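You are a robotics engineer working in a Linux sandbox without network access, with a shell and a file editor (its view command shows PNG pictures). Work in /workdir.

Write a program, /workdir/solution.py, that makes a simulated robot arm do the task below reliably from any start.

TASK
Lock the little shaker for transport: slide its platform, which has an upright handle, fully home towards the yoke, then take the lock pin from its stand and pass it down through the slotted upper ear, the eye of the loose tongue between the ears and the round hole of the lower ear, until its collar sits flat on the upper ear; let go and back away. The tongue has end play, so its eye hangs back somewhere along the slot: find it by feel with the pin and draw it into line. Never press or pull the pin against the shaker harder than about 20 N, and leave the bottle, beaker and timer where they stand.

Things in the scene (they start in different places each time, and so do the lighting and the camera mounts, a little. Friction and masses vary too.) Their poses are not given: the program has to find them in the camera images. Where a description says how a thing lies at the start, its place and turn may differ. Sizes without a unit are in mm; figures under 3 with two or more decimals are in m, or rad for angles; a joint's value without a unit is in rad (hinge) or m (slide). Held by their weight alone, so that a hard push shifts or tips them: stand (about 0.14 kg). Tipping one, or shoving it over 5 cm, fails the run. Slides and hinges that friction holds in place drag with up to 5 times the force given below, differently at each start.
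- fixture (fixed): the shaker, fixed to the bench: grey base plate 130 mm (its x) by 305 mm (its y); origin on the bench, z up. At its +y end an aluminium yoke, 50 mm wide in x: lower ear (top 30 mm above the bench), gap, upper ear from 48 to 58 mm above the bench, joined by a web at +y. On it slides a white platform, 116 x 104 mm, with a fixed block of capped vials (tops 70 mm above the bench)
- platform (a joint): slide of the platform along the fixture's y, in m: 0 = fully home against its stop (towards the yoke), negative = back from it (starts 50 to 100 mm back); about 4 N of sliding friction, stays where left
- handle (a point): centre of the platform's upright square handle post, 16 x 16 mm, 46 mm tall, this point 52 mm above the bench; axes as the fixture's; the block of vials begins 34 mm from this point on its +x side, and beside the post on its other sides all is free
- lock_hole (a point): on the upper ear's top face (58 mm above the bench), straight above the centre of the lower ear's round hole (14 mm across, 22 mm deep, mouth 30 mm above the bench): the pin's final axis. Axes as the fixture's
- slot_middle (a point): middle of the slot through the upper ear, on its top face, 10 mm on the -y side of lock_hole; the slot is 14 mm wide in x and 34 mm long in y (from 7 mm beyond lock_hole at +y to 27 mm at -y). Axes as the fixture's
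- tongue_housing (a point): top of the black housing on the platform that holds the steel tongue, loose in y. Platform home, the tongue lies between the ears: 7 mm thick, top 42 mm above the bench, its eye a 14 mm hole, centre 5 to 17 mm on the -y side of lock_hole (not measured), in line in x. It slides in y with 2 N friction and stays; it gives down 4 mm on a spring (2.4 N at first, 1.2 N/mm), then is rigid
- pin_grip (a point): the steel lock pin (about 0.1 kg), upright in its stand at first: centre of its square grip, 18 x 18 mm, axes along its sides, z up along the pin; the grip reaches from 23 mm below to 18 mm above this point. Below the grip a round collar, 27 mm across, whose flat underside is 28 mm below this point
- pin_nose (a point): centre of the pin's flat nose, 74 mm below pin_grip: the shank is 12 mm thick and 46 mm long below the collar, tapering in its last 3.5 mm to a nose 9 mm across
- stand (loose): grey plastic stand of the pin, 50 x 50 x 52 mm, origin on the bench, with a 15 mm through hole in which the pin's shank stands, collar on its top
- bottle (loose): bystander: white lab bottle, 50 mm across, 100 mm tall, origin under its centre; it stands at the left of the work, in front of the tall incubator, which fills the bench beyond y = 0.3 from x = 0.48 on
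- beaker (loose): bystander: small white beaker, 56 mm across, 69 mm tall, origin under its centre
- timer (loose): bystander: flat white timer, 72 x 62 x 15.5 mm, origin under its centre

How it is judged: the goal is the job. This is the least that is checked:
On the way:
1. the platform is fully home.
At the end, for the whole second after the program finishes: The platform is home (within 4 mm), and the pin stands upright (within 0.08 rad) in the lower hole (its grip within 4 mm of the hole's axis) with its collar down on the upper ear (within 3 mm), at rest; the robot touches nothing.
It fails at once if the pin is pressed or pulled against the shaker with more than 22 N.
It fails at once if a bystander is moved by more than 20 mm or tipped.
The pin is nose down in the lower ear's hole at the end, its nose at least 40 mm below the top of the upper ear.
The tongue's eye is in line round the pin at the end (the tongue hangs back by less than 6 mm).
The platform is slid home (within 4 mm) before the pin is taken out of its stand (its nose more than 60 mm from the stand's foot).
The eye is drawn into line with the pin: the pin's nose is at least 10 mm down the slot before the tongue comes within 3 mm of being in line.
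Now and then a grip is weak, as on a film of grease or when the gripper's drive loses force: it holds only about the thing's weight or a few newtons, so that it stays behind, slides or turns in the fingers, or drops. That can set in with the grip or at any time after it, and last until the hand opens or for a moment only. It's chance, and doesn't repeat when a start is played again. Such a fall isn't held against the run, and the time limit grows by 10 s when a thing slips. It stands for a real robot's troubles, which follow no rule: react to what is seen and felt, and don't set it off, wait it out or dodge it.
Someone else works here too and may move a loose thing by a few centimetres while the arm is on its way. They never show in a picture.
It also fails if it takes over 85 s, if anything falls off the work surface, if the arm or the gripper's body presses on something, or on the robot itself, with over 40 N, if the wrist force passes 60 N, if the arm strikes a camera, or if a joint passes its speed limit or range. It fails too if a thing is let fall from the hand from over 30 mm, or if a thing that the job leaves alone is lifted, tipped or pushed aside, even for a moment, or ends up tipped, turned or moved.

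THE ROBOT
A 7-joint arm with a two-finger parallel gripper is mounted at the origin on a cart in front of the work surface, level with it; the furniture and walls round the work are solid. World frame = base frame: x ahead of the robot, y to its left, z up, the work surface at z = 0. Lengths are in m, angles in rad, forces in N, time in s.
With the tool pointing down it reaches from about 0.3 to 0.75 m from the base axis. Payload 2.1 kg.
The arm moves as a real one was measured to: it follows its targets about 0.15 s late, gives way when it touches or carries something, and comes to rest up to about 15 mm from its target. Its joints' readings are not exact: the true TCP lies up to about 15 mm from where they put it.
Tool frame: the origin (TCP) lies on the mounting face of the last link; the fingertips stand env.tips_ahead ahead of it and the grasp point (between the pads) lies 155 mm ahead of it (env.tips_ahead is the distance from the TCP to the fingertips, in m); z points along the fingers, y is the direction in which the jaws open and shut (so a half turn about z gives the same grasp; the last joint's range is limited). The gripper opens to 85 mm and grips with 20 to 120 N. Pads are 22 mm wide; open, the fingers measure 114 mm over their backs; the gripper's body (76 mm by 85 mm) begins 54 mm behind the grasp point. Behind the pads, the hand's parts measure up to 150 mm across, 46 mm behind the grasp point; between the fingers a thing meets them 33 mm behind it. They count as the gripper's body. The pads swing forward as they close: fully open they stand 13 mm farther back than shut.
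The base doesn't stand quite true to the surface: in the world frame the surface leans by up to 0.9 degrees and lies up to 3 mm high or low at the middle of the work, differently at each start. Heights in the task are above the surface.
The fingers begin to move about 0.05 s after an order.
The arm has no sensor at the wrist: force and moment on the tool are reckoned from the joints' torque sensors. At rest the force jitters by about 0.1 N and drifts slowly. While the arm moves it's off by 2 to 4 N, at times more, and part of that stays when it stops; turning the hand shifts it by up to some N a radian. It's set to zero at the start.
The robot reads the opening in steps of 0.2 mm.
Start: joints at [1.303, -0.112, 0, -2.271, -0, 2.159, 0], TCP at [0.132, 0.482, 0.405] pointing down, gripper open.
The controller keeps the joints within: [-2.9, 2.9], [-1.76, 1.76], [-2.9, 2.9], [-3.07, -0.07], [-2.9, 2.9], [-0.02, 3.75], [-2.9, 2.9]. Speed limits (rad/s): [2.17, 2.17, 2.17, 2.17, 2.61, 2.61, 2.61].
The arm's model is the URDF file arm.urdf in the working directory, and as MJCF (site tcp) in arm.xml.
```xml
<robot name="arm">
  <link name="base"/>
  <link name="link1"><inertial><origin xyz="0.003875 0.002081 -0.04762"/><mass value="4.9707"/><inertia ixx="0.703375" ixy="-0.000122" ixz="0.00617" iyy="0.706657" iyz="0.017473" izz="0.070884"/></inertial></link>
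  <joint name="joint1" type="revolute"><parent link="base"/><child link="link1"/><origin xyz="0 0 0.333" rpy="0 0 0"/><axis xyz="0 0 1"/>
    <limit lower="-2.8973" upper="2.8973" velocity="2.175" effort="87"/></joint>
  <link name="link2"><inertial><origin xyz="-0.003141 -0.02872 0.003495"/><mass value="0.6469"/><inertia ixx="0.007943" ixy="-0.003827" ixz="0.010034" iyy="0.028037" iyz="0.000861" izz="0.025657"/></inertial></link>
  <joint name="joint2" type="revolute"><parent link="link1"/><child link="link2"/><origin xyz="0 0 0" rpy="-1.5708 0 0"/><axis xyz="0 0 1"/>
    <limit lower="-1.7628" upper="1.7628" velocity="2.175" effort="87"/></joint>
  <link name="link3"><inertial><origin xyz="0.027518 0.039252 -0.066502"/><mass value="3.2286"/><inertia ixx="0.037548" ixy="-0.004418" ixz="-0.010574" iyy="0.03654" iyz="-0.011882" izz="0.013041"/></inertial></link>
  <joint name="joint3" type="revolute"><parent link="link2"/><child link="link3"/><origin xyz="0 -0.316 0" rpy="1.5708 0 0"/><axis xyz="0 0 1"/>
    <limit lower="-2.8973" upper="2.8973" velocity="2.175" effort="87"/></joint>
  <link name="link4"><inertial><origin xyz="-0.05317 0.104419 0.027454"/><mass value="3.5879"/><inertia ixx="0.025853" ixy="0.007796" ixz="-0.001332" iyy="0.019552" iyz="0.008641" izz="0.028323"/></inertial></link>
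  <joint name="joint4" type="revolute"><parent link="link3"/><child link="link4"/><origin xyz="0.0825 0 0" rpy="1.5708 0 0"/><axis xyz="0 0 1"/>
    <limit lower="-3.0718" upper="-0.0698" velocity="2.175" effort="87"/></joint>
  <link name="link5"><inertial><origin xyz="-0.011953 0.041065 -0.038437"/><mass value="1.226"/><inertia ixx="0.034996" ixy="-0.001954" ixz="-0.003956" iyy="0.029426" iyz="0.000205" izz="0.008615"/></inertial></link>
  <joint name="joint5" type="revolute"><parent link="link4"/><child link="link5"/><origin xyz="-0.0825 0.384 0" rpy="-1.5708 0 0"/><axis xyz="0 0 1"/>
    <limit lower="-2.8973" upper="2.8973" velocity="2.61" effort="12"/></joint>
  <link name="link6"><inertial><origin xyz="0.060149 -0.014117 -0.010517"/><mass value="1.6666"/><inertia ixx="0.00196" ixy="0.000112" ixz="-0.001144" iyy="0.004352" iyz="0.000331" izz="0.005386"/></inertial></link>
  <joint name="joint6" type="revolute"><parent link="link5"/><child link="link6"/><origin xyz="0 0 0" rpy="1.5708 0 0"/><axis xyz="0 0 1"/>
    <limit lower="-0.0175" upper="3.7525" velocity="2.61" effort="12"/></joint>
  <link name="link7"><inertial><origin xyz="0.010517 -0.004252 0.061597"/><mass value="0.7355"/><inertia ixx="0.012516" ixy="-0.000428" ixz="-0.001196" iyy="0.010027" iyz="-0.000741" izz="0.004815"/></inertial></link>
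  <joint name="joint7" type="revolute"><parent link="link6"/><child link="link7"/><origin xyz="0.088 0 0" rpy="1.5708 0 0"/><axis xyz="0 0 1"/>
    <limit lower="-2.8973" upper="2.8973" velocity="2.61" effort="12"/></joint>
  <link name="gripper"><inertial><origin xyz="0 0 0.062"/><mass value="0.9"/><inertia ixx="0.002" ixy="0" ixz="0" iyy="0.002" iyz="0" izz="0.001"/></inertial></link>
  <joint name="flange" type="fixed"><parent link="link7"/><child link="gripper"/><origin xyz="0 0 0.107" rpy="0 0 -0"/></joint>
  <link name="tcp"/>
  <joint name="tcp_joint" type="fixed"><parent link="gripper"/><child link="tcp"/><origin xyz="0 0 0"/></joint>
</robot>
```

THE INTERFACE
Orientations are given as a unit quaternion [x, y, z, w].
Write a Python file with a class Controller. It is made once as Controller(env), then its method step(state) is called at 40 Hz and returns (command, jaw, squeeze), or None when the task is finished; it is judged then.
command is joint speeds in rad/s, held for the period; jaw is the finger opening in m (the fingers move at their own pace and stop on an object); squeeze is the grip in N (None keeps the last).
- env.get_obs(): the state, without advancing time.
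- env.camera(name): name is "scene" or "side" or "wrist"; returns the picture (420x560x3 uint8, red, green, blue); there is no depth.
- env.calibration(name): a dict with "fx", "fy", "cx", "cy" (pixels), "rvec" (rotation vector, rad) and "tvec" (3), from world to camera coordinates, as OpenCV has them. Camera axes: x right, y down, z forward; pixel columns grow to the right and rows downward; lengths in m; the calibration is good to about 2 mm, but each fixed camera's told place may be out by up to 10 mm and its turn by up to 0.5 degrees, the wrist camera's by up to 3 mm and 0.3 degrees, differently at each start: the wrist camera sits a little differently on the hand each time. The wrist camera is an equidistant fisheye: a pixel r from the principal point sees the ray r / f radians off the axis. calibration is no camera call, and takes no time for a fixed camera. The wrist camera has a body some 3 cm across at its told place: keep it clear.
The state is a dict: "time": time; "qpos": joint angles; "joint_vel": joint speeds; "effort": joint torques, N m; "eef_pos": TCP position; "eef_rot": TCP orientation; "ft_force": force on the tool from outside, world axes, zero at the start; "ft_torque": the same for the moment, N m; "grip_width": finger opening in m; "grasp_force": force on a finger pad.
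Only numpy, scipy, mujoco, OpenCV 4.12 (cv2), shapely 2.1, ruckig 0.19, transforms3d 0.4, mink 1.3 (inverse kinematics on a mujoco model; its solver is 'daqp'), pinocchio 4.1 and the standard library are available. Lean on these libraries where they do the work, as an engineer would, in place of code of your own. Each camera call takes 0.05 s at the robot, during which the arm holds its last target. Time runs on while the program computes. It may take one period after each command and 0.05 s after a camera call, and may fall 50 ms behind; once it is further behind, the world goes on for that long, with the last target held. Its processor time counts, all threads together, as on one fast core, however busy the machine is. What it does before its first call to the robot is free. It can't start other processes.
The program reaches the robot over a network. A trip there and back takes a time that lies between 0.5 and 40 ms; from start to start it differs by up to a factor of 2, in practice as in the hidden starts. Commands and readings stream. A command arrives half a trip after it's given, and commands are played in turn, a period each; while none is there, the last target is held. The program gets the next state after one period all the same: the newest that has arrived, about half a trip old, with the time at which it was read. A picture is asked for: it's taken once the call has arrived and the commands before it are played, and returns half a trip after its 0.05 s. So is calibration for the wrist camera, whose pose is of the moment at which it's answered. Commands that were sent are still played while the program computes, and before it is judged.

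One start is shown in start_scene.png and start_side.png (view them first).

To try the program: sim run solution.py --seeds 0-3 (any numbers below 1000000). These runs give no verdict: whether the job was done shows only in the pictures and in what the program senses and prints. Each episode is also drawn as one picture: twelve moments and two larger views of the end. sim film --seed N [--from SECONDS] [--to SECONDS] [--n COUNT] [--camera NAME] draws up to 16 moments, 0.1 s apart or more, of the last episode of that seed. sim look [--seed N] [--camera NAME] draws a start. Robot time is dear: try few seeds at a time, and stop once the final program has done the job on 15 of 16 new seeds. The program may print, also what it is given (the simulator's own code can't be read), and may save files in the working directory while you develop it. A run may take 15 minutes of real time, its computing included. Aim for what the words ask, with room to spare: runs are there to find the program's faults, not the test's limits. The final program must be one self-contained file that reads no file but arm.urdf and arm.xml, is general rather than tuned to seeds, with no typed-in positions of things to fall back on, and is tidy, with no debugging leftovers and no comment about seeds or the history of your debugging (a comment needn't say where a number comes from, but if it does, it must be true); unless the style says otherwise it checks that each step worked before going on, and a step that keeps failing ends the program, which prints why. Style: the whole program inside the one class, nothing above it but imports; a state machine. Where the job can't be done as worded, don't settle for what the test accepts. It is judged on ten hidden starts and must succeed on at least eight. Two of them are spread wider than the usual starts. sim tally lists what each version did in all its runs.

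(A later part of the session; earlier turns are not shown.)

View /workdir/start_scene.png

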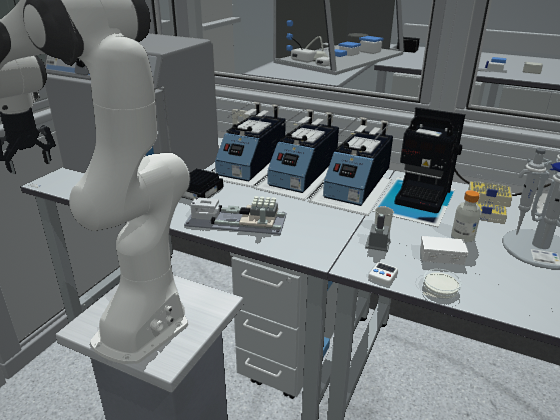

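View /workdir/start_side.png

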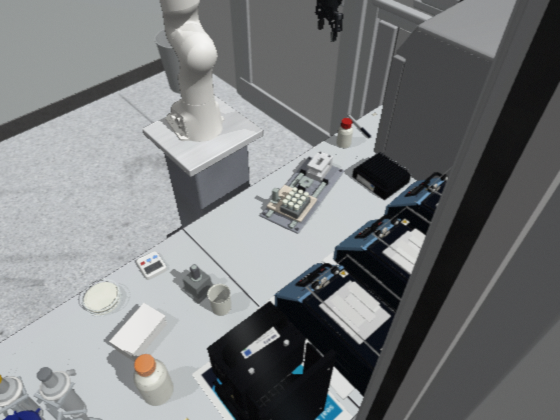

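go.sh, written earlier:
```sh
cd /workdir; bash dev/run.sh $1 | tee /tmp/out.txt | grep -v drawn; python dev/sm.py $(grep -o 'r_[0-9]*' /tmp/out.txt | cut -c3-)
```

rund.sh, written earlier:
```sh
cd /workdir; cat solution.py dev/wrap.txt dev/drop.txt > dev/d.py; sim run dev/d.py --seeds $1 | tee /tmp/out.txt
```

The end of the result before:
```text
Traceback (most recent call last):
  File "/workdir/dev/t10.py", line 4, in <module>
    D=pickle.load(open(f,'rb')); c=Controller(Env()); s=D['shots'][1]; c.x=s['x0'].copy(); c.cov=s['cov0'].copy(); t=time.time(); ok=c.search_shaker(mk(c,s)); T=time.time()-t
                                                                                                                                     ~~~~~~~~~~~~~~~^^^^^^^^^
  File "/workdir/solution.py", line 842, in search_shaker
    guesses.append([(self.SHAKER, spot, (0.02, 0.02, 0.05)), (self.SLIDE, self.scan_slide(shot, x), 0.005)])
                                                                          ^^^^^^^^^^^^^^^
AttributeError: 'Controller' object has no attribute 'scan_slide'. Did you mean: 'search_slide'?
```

```bash
cd /workdir && cat -n solution.py | sed -n 1,420p
```

```bash
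cd /workdir && cat -n solution.py | sed -n 420,800p
```

```bash
cd /workdir && cat -n solution.py | sed -n 800,1200p; cat dev/go.sh dev/rund.sh dev/wrap.txt dev/drop.txt dev/sm.py dev/ed.py dev/t10.py
```

```text
     1	from collections import Counter, deque
     2	
     3	import cv2
     4	import mink
     5	import mujoco
     6	import numpy as np
     7	import ruckig
     8	from scipy.spatial.transform import Rotation
     9	
    10	
    11	class Controller:
    12	    """Locks the shaker for transport.
    13	
    14	    A state machine: each state is a generator that yields once a control period and returns the
    15	    next state's name, together with a reason if the step did not work.
    16	
    17	    Seeing: outlines of simple models are fitted to the edges in wrist pictures. Each fit updates one
    18	    running estimate of the joints' reading errors, the camera's mount and the places of the things.
    19	
    20	    Moving: goals are poses (z up) of the work frame, which is the grasp point while the hand is
    21	    empty and the pin's nose while it holds the pin. The shaker's frame has its origin on the bench
    22	    under the lock hole.
    23	    """
    24	
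    25	    DT = 0.025
    26	    ATTEMPTS = 5  # setbacks in one state that end the program
    27	
    28	    # The arm, modelled as springs and dampers between its targets and its joints, with dry friction.
    29	    JOINT_STIFFNESS = np.array([40, 30, 50, 27, 38, 23, 11.0])
    30	    JOINT_DAMPING = np.array([4.7, 6.5, 5.5, 5.2, 3, 1.6, 1.0])
    31	    TOOL_STIFFNESS = np.array([600, 600, 600, 14, 14, 14.0])
    32	    TOOL_DAMPING = np.array([23, 23, 23, 1.8, 1.8, 1.8])
    33	    FRICTION = np.array([0.74, 0.95, 0.66, 0.79, 0.8, 0.81, 0.5])
    34	    SPEED_CAP = np.array([1.9, 1.9, 1.9, 1.9, 2.3, 2.3, 2.3])
    35	    LAG = 6  # periods by which the arm follows late
    36	    BLEND = 0.35  # seconds by which the legs of a path overlap
    37	
    38	    GRASP_POINT = 0.155
    39	    OPEN, AJAR, NARROW, PARTED = 0.085, 0.05, 0.034, 0.026
    40	    SQUEEZE = 70
    41	
    42	    # The shaker, in its own frame, with the platform home.
    43	    HANDLE, HANDLE_WIDTH = np.array([-0.046, -0.120, 0.064]), 0.016
    44	    EAR_TOP, TONGUE_TOP, LOWER_EAR_TOP = 0.058, 0.042, 0.030
    45	    TOUCHES = (-0.011, -0.007, -0.015, -0.009, -0.013, -0.005, -0.017)  # where to feel for the eye
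    46	    PIN_REST = (0.0182, -0.1096, 0.081)  # the pin's grip when the pin is laid on the vial caps
    47	
    48	    # The pin and its stand.
    49	    PIN_LENGTH, SHANK, GRIP_WIDTH = 0.074, 0.046, 0.018
    50	    STAND_TOP, GRIP_HEIGHT = 0.052, 0.080
    51	    GRIP_OFFSET = -0.0015  # grasp point above the middle of the grip
    52	    CARRY_HEIGHT = 0.11  # of the nose
    53	    SEAT = EAR_TOP - SHANK  # the nose's height with the collar on the upper ear
    54	    IN_EYE = LOWER_EAR_TOP + 0.004  # a nose lower than this has passed through the tongue
    55	    IN_HOLE = LOWER_EAR_TOP - 0.004
    56	    LYING = np.pi / 2 + 0.1  # tilt of a pin that lies on a flat surface
    57	    PICK_LEAN = 0.72  # lean of the hand that takes a lying pin in order to stand it up
    58	
    59	    WORK_AREA = (0.3, 0.72, -0.65, 0.35)
    60	
    61	    # Models for edge matching: kind, edge radius, then the ranges in x, y and z, in mm.
    62	    # A "rim" is the mouth of a hole, a "disc" shows its top circle only, a "screen" only hides things.
    63	    PARTS = {
    64	        "shaker": [("box", 2, -65.3, 65.3, -260, 45.7, 1.5, 6),
    65	                   ("box", 0, -25, 25, -45.8, 32.7, 48, 58),
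    66	                   ("box", 0, -25, 25, -45.5, 32.7, 6, 29.5),
    67	                   ("rim", 0, -7, 7, -27, 7, 48, 58)]
    68	        + [("box", 0, x - 5.6, x + 5.6, -256, -48, 6, 17) for x in (-40, 40)]
    69	        + [("box", 1, x - 9, x + 9, -48.2, -37.6, 6, 23.6) for x in (-40, 40)]
    70	        + [("disc", 0, x - 5, x + 5, y - 5, y + 5, 6, 10.3) for x in (-57, 57) for y in (-250, 35)]
    71	        + [("disc", 0, x - 4.2, x + 4.2, 20.8, 29.2, 58, 60) for x in (-16, 16)],
    72	        "platform": [("box", 2, -57.8, 57.8, -152, -48.2, 22.5, 27.6),
    73	                     ("box", 3, -53.8, -37.8, -128, -112, 30, 74.5),
    74	                     ("box", 3, -12, 48.4, -152.1, -72, 28, 50),
    75	                     ("box", 2, -12.7, 12.7, -69, -39.3, 28, 43.8)]
    76	        + [("disc", 0, x - 6.8, x + 6.8, y - 6.8, y + 6.8, 62, 69.8)
    77	           for x in (-0.8, 18.2, 37.1) for y in (-140.1, -121.5, -102.7, -84.1)],
    78	        "stand": [("box", 0, -33.2, 33.2, -33.2, 33.2, 0, 3),
    79	                  ("box", 0, -25, 25, -25, 25, 3, 52)],
    80	        "pin": [("disc", 0, -6.2, 6.2, -6.2, 6.2, 17.5, 18.8),
    81	                ("box", 2.5, -9.1, 9.1, -9.1, 9.1, -23.3, 17.5),
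    82	                ("rod", 0, -13.4, 13.4, -13.4, 13.4, -28, -23),
    83	                ("rod", 0, -6, 6, -6, 6, -70.5, -28),
    84	                ("disc", 0, -4.5, 4.5, -4.5, 4.5, -75, -74)],
    85	        "left": [("box", 0, -10.5, 11.3, 0.1, 6.7, -37, -3),
    86	                 ("screen", 0, -7.5, 7.5, 6.7, 14, -45, -7),
    87	                 ("screen", 0, -14, 14, 2, 40, -100, -46)],
    88	        "right": [("box", 0, -10.5, 11.3, -6.7, -0.1, -37, -3),
    89	                  ("screen", 0, -7.5, 7.5, -14, -6.7, -45, -7),
    90	                  ("screen", 0, -14, 14, -40, -2, -100, -46)],
    91	        "hand": [("screen", 0, -30, 30, -75, 75, 0, 80)],
    92	    }
    93	    FINGERS, MACHINE = ("left", "right"), ("shaker", "platform")
    94	
    95	    # Layout of the estimate, and standard deviations for parts of it.
    96	    OFFSETS = slice(0, 7)  # errors of the joints' readings
    97	    MOUNT = slice(7, 13)  # shift and turn of the camera from its told place
    98	    BENCH = slice(13, 16)  # height and lean
    99	    SHAKER, SLIDE, STAND = slice(16, 19), slice(19, 20), slice(20, 23)  # x, y, yaw; travel; x, y, yaw
   100	    PIN = slice(23, 29)  # place and Euler angles in its holder: the stand, the hand or the bench
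   101	    MOUNT_DOUBT = (0.002, 0.002, 0.002, 0.003, 0.003, 0.003)
   102	    STANDING_DOUBT = (0.0008, 0.0008, 0.0002, 0.002, 0.002, 0.15)
   103	    HELD_DOUBT = (0.0007, 0.0003, 0.0007, 0.003, 0.008, 0.003)
   104	    SLIPPED_DOUBT = (0.003, 0.0004, 0.005, 0.005, 0.08, 0.005)
   105	    LYING_DOUBT = (0.003, 0.003, 0.004, 0.06, 0.08, 0.15)
   106	
   107	    def __init__(self, env):
   108	        self.env = env
   109	        self.model = mujoco.MjModel.from_xml_path("arm.xml")
   110	        self.data = mujoco.MjData(self.model)
   111	        self.ik = mink.Configuration(self.model)
   112	        self.tool_task = mink.FrameTask("tcp", "site", position_cost=1.0, orientation_cost=0.5)
   113	        self.posture_task = mink.PostureTask(self.model, cost=[0, 0, 0.01, 0, 0, 0, 0], gain=0.02)
   114	        self.posture_task.set_target(np.zeros(7))
   115	        self.ik_limits = [mink.ConfigurationLimit(self.model, min_distance_from_limits=0.12)]
   116	
   117	        self.obs = env.get_obs()
   118	        self.q_ref = np.array(self.obs["qpos"])  # where the joints' readings should be
   119	        self.q_sent = self.q_ref.copy()  # the arm's own target
   120	        self.trail = deque([self.q_ref] * self.LAG, self.LAG)
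   121	        self.speed, self.acceleration = np.zeros(7), np.zeros(7)
   122	        self.trim, self.free_trim = np.zeros(7), np.zeros(7)
   123	        self.soft = np.zeros((3, 3))  # projection on the directions in which the arm is left to give way
   124	        self.forces, self.tare = deque(maxlen=3), np.zeros(3)
   125	        self.jaw = self.OPEN
   126	        self.grasp = self.pose((0, 0, self.GRASP_POINT), (np.pi, 0, 0))
   127	        self.tool = self.grasp  # the work frame, seen from the flange
   128	
   129	        camera = env.calibration("wrist")
   130	        self.focal = np.array([camera["fx"], camera["fy"]])
   131	        self.centre = np.array([camera["cx"], camera["cy"]])
   132	        self.mount = np.linalg.inv(self.pose(camera["tvec"], camera["rvec"]) @ self.flange(self.q_ref))
   133	        self.x = np.zeros(29)
   134	        self.cov = np.diag(np.r_[[0.015] * 7, self.MOUNT_DOUBT, 0.002, 0.008, 0.008, [1.0] * 13] ** 2)
   135	        self.holder = "stand"
   136	        self.survey = None  # the picture in which the stand was found
   137	        self.slipped = False
   138	        self.touch = 0
   139	        self.flip = self.lean = 0  # how the hand takes a loose pin
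   140	
   141	        self.setbacks = Counter()
   142	        self.state, self.action = "find_fingers", self.find_fingers()
   143	
   144	    def step(self, state):
   145	        self.obs = state
   146	        self.forces.append(np.array(state["ft_force"]))
   147	        while True:
   148	            try:
   149	                next(self.action)
   150	                return self.servo(), self.jaw, self.SQUEEZE
   151	            except StopIteration as end:
   152	                outcome = end.value if isinstance(end.value, tuple) else (end.value,)
   153	                if not self.enter(*outcome):
   154	                    return None
   155	
   156	    def enter(self, state, why=None):
   157	        """Goes on to the next state. Returns False when the program is over."""
   158	        if why:
   159	            print(f"{self.obs['time']:.1f} s, {self.state}: {why}")
   160	            self.setbacks[self.state] += 1
   161	            if state == "stop" or self.setbacks[self.state] >= self.ATTEMPTS:
   162	                print(f"Giving up, the shaker is not locked: {why}.")
   163	                return False
   164	        if state == "done":
   165	            print("The shaker is locked.")
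   166	            return False
   167	        self.state, self.action = state, getattr(self, state)()
   168	        return True
   169	
   170	    # ------------------------------------------------------------------ states: the platform
   171	
   172	    def find_fingers(self):
   173	        """Finds how the camera sits on the hand from where it sees the finger pads."""
   174	        shot = yield from self.snap()
   175	        guesses = [[(self.MOUNT, (x, y, 0, 0, 0, 0), self.MOUNT_DOUBT)]
   176	                   for x in (-0.0015, 0.0015) for y in (-0.002, 0, 0.002)]
   177	        if not self.best_of(shot, self.FINGERS, guesses, (4,), 0.3):
   178	            return "find_shaker", "the finger pads are hard to see; going on with the camera's told place"
   179	        return "find_shaker"
   180	
   181	    def find_shaker(self):
   182	        x, y = ((0.53, 0), (0.56, 0.08), (0.53, -0.12))[self.setbacks["find_shaker"] % 3]
   183	        yield from self.move(self.pose((x, y, 0.29)), 0.5)
   184	        shot = yield from self.snap()
   185	        if not self.search_shaker(shot):
   186	            return "find_shaker", "the shaker is not to be seen"
   187	        return "grip_handle"
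   188	
   189	    def grip_handle(self):
   190	        self.jaw = self.AJAR
   191	        yield from self.move(self.over_handle(0.05), 0.35)
   192	        shot = yield from self.snap()
   193	        if not self.update(shot, self.MACHINE):
   194	            return "find_shaker", "the platform is not where it was seen"
   195	        yield from self.move(self.over_handle(0.035), 0.1)
   196	        if not (yield from self.move(self.over_handle(0), 0.07, guard=10)):
   197	            yield from self.rise(0.045)
   198	            return "grip_handle", "the fingers met something on the way down"
   199	        yield from self.settle(0.0015)
   200	        yield from self.close()
   201	        if not self.grip_is_firm(self.HANDLE_WIDTH):
   202	            yield from self.let_go(0.045)
   203	            return "grip_handle", "the handle is not firmly gripped"
   204	        return "slide_home"
   205	
   206	    def slide_home(self):
   207	        """Pushes until the stop is felt above the slide's drag, then looks whether the platform is home."""
   208	        shaker = self.places()["shaker"]
   209	        along, home = shaker[:3, 1], self.apply(shaker, self.HANDLE)
   210	        self.soft = np.eye(3) - np.outer(along, along)
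   211	        drag = deque([0], 20)
   212	        for i in range(int(6 / self.DT)):
   213	            left, push = (home - self.actual()[:3, 3]) @ along, -self.force() @ along
   214	            if left > 0.004:
   215	                drag.append(push)
   216	            at_stop = left < 0.002 and push > np.median(drag) + 6
   217	            if at_stop or push > 34 or not self.grip_is_firm(self.HANDLE_WIDTH):
   218	                break
   219	            yield from self.creep(along * min(max(2.5 * left, 0.014), 0.05, 0.005 * (i + 1)))
   220	        yield from self.relax()
   221	        yield from self.let_go(0.07)
   222	        shot = yield from self.snap()
   223	        if not self.search_slide(shot):
   224	            return "find_shaker", "the platform is not to be seen"
   225	        if self.x[self.SLIDE][0] < -0.0015:
   226	            return "grip_handle", f"the platform is still {-1000 * self.x[self.SLIDE][0]:.1f} mm from home"
   227	        return "find_stand"
   228	
   229	    # ------------------------------------------------------------------ states: fetching the pin
   230	
   231	    def find_stand(self):
   232	        self.jaw = self.OPEN
   233	        x, y = ((0.55, -0.19), (0.52, -0.36), (0.58, -0.28), (0.50, 0.05))[self.setbacks["find_stand"] % 4]
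   234	        yield from self.move(self.pose((x, y, 0.32)), 0.4)
   235	        self.survey = yield from self.snap()
   236	        self.update(self.survey, self.MACHINE)
   237	        if not self.search_stand(self.survey, self.WORK_AREA, 4):
   238	            return "find_stand", "the stand with the pin is not to be seen"
   239	        return "reach_pin"
   240	
   241	    def reach_pin(self):
   242	        """Hovers over the pin, then goes down round it, looking each time in case the stand has been moved."""
   243	        self.jaw = self.AJAR
   244	        hover = 0.05
   245	        for height, leeway in ((hover, 0.005), (0, 0.0015)):
   246	            for _ in range(3):
   247	                if height:
   248	                    yield from self.move(self.over_pin(height), 0.3)
   249	                elif not (yield from self.move(self.over_pin(0), 0.07, guard=6)):
   250	                    yield from self.rise(hover)
   251	                    return "reach_pin", "the fingers met something on the way down"
   252	                yield from self.settle(0.003 if height else 0.001)
   253	                shot = yield from self.snap()
   254	                if not self.track_stand(shot):
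   255	                    yield from self.rise(0.06)
   256	                    return "find_stand", "the stand with the pin is no longer there"
   257	                error = np.linalg.inv(self.over_pin(height)) @ self.actual()
   258	                miss = np.hypot(*error[:2, 3])
   259	                if miss < leeway and abs(error[1, 0]) < 0.12:
   260	                    break
   261	                if miss > 0.008 and not height:
   262	                    yield from self.rise(hover)
   263	                    return "reach_pin", "the stand has been moved"
   264	        return "lift_pin"
   265	
   266	    def lift_pin(self):
   267	        """Grips the pin and checks the hold while the shank is still in the stand."""
   268	        yield from self.close()
   269	        if not self.grip_is_firm(self.GRIP_WIDTH):
   270	            yield from self.let_go(0.05)
   271	            return "reach_pin", "the pin is not firmly gripped"
   272	        self.take_pin()
   273	        yield from self.rise(0.03, 0.06)
   274	        grip = yield from self.check_pin()
   275	        if grip == "firm":
   276	            return "carry_pin"
   277	        if grip == "slipped":
   278	            yield from self.press(self.STAND_TOP - self.SHANK, 4, guided=True)
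   279	            yield from self.relax()
   280	        yield from self.let_go(0.05)
   281	        self.put_pin_in_stand()
   282	        return "reach_pin", "the pin slipped as it was lifted"
   283	
   284	    def carry_pin(self):
   285	        raised = self.pose((0, 0, self.CARRY_HEIGHT - self.nose()[2])) @ self.reference()
   286	        yield from self.travel([(raised, 0.15), (self.over_slot(self.TOUCHES[self.touch], self.CARRY_HEIGHT), 0.35)])
   287	        return "aim_pin"
   288	
   289	    # ------------------------------------------------------------------ states: locking
   290	
   291	    def aim_pin(self):
   292	        """Lines the nose up over the slot in two stages, from pictures that show both."""
   293	        for clearance, speed in ((0.008, 0.06), (0.004, 0.04)):
   294	            if (yield from self.check_pin(self.MACHINE)) == "lost":
   295	                return "find_loose_pin", "the pin has dropped"
   296	            goal = self.over_slot(self.TOUCHES[self.touch], self.EAR_TOP + clearance)
   297	            if not (yield from self.move(goal, speed, guard=5)):
   298	                yield from self.rise(0.015, 0.06)
   299	                return "aim_pin", "the pin touched something too early"
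   300	        return "feel_for_eye"
   301	
   302	    def feel_for_eye(self):
   303	        """One touch through the slot: the nose stops on the tongue, or passes through its eye."""
   304	        yield from self.settle(0.0008, 0.8)
   305	        yield from self.press(self.LOWER_EAR_TOP, 7)
   306	        yield from self.relax()
   307	        grip = yield from self.check_pin()
   308	        depth = self.nose()[2]
   309	        if grip == "lost":
   310	            return "find_loose_pin", "the pin has dropped"
   311	        if depth > self.EAR_TOP - 0.006:
   312	            yield from self.rise(0.012, 0.04)
   313	            return "aim_pin", "the pin missed the slot"
   314	        if grip == "slipped":
   315	            return "renew_grip", "the pin has slipped in the fingers"
   316	        if depth < self.IN_EYE:
   317	            return "draw_eye"
   318	        self.touch = (self.touch + 1) % len(self.TOUCHES)
   319	        if self.touch == 0:
   320	            return "next_touch", "the eye was not found anywhere along the slot"
   321	        return "next_touch"
   322	
   323	    def next_touch(self):
   324	        """Lifts the nose clear of the tongue, so as not to drag it, and moves along the slot."""
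   325	        height = self.TONGUE_TOP + 0.004
   326	        yield from self.move(self.over_slot(self.nose()[1], height), 0.04)
   327	        yield from self.wait_for(lambda: self.nose()[2] > height - 0.002, 1.0)
   328	        yield from self.move(self.over_slot(self.TOUCHES[self.touch], height), 0.03)
   329	        return "feel_for_eye"
   330	
   331	    def renew_grip(self):
   332	        """Takes a new grip while the pin stands on its nose in the slot, kept upright by the parted fingers."""
   333	        _, y, depth = self.nose()
   334	        yield from self.set_jaw(self.PARTED)
   335	        self.tool = self.grasp
   336	        yield from self.move(self.over_slot(y, depth + self.PIN_LENGTH + self.GRIP_OFFSET + 0.003), 0.04, guard=5)
   337	        yield from self.settle(0.001)
   338	        yield from self.close()
   339	        self.forget(self.PIN, (0, 0, -self.GRIP_OFFSET - 0.003, 0, 0, 0), self.SLIPPED_DOUBT)
   340	        if (yield from self.check_pin()) == "lost":
   341	            return "find_loose_pin", "the pin was not caught again"
   342	        self.slipped = False
   343	        depth = self.nose()[2]
   344	        return "seat_pin" if depth < self.IN_HOLE else "draw_eye" if depth < self.IN_EYE else "next_touch"
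   345	
   346	    def draw_eye(self):
   347	        """Draws the tongue along with the nose just above the lower ear; a little farther after each refusal."""
   348	        across, along, _ = self.places()["shaker"][:3, :3].T
   349	        yield from self.move(self.over_slot(self.nose()[1], self.LOWER_EAR_TOP + 0.0015), 0.02)
   350	        self.soft = np.outer(across, across)
   351	        for _ in range(int(5 / self.DT)):
   352	            left = 0.0008 * self.setbacks["seat_pin"] - self.nose()[1]
   353	            if left < 0.0002 or np.linalg.norm(self.force()) > 14 or not self.grip_is_firm(self.GRIP_WIDTH):
   354	                break
   355	            yield from self.creep(along * np.clip(1.5 * left, 0.003, 0.01))
   356	        yield from self.relax()
   357	        if not self.grip_is_firm(self.GRIP_WIDTH):
   358	            return "renew_grip", "the grip has gone weak"
   359	        return "seat_pin"
   360	
   361	    def seat_pin(self):
   362	        yield from self.press(self.SEAT - 0.006, 7, guided=True)
   363	        yield from self.relax()
   364	        grip = yield from self.check_pin()
   365	        depth = self.nose()[2]
   366	        if grip == "lost" or depth < self.SEAT + 0.002:
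   367	            return "check_lock"
   368	        if grip == "slipped":
   369	            return "renew_grip", "the pin slipped on its way down"
   370	        if depth < self.IN_HOLE:
   371	            return "seat_pin", "the pin sticks in the lower hole"
   372	        return "draw_eye", "the pin does not enter the lower hole"
   373	
   374	    def check_lock(self):
   375	        """Lets go, backs away and looks at the result."""
   376	        yield from self.let_go(0.08)
   377	        shot = yield from self.snap()
   378	        self.holder = "bench"
   379	        self.update(shot, self.MACHINE)
   380	        seen = self.best_of(shot, ("pin",), [self.guess_in_slot(0, self.SEAT, 0)], (2, 4), 0.35)
   381	        if not (seen and self.pin_is_seated()):
   382	            return "find_loose_pin", "the pin is not seen seated"
   383	        if self.x[self.SLIDE][0] < -0.003:
   384	            return "stop", "the platform has come away from its stop"
   385	        return "done"
   386	
   387	    # ------------------------------------------------------------------ states: a fallen pin goes back into its stand
   388	
   389	    def find_loose_pin(self):
   390	        """Takes the survey picture again and looks for the pin where it differs."""
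   391	        self.jaw, self.tool = max(self.jaw, self.NARROW), self.grasp
   392	        yield from self.rise(max(0.18 - self.nose()[2], 0), 0.2)
   393	        self.jaw, self.holder = self.OPEN, "stand"
   394	        yield from self.swing(self.survey["q"])
   395	        yield from self.wait_for(lambda: np.abs(self.obs["qpos"] - self.q_ref).max() < 0.002, 1.0)
   396	        shot = yield from self.snap()
   397	        self.update(shot, self.MACHINE)
   398	        if self.track_stand(shot):
   399	            return "reach_pin"
   400	        self.holder = "bench"
   401	        if not self.search_loose_pin(shot):
   402	            return "find_loose_pin", "the pin is not to be seen"
   403	        return "reach_loose_pin"
   404	
   405	    def reach_loose_pin(self):
   406	        self.lean = 0
   407	        for self.flip in (0, 1):
   408	            q = self.joints_for(self.at_loose_pin(0.11))
   409	            if q is not None:
   410	                break
   411	        else:
   412	            return "stop", "the fallen pin lies out of the hand's reach"
   413	        yield from self.swing(q)
   414	        shot = yield from self.snap()
   415	        if not self.track_loose_pin(shot):
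   416	            return "find_loose_pin", "the pin is not where it was seen"
   417	        if self.pin_is_seated():
   418	            return "done"
   419	        self.jaw = self.NARROW
   420	        yield from self.move(self.at_loose_pin(0.04), 0.1, guard=5)
```

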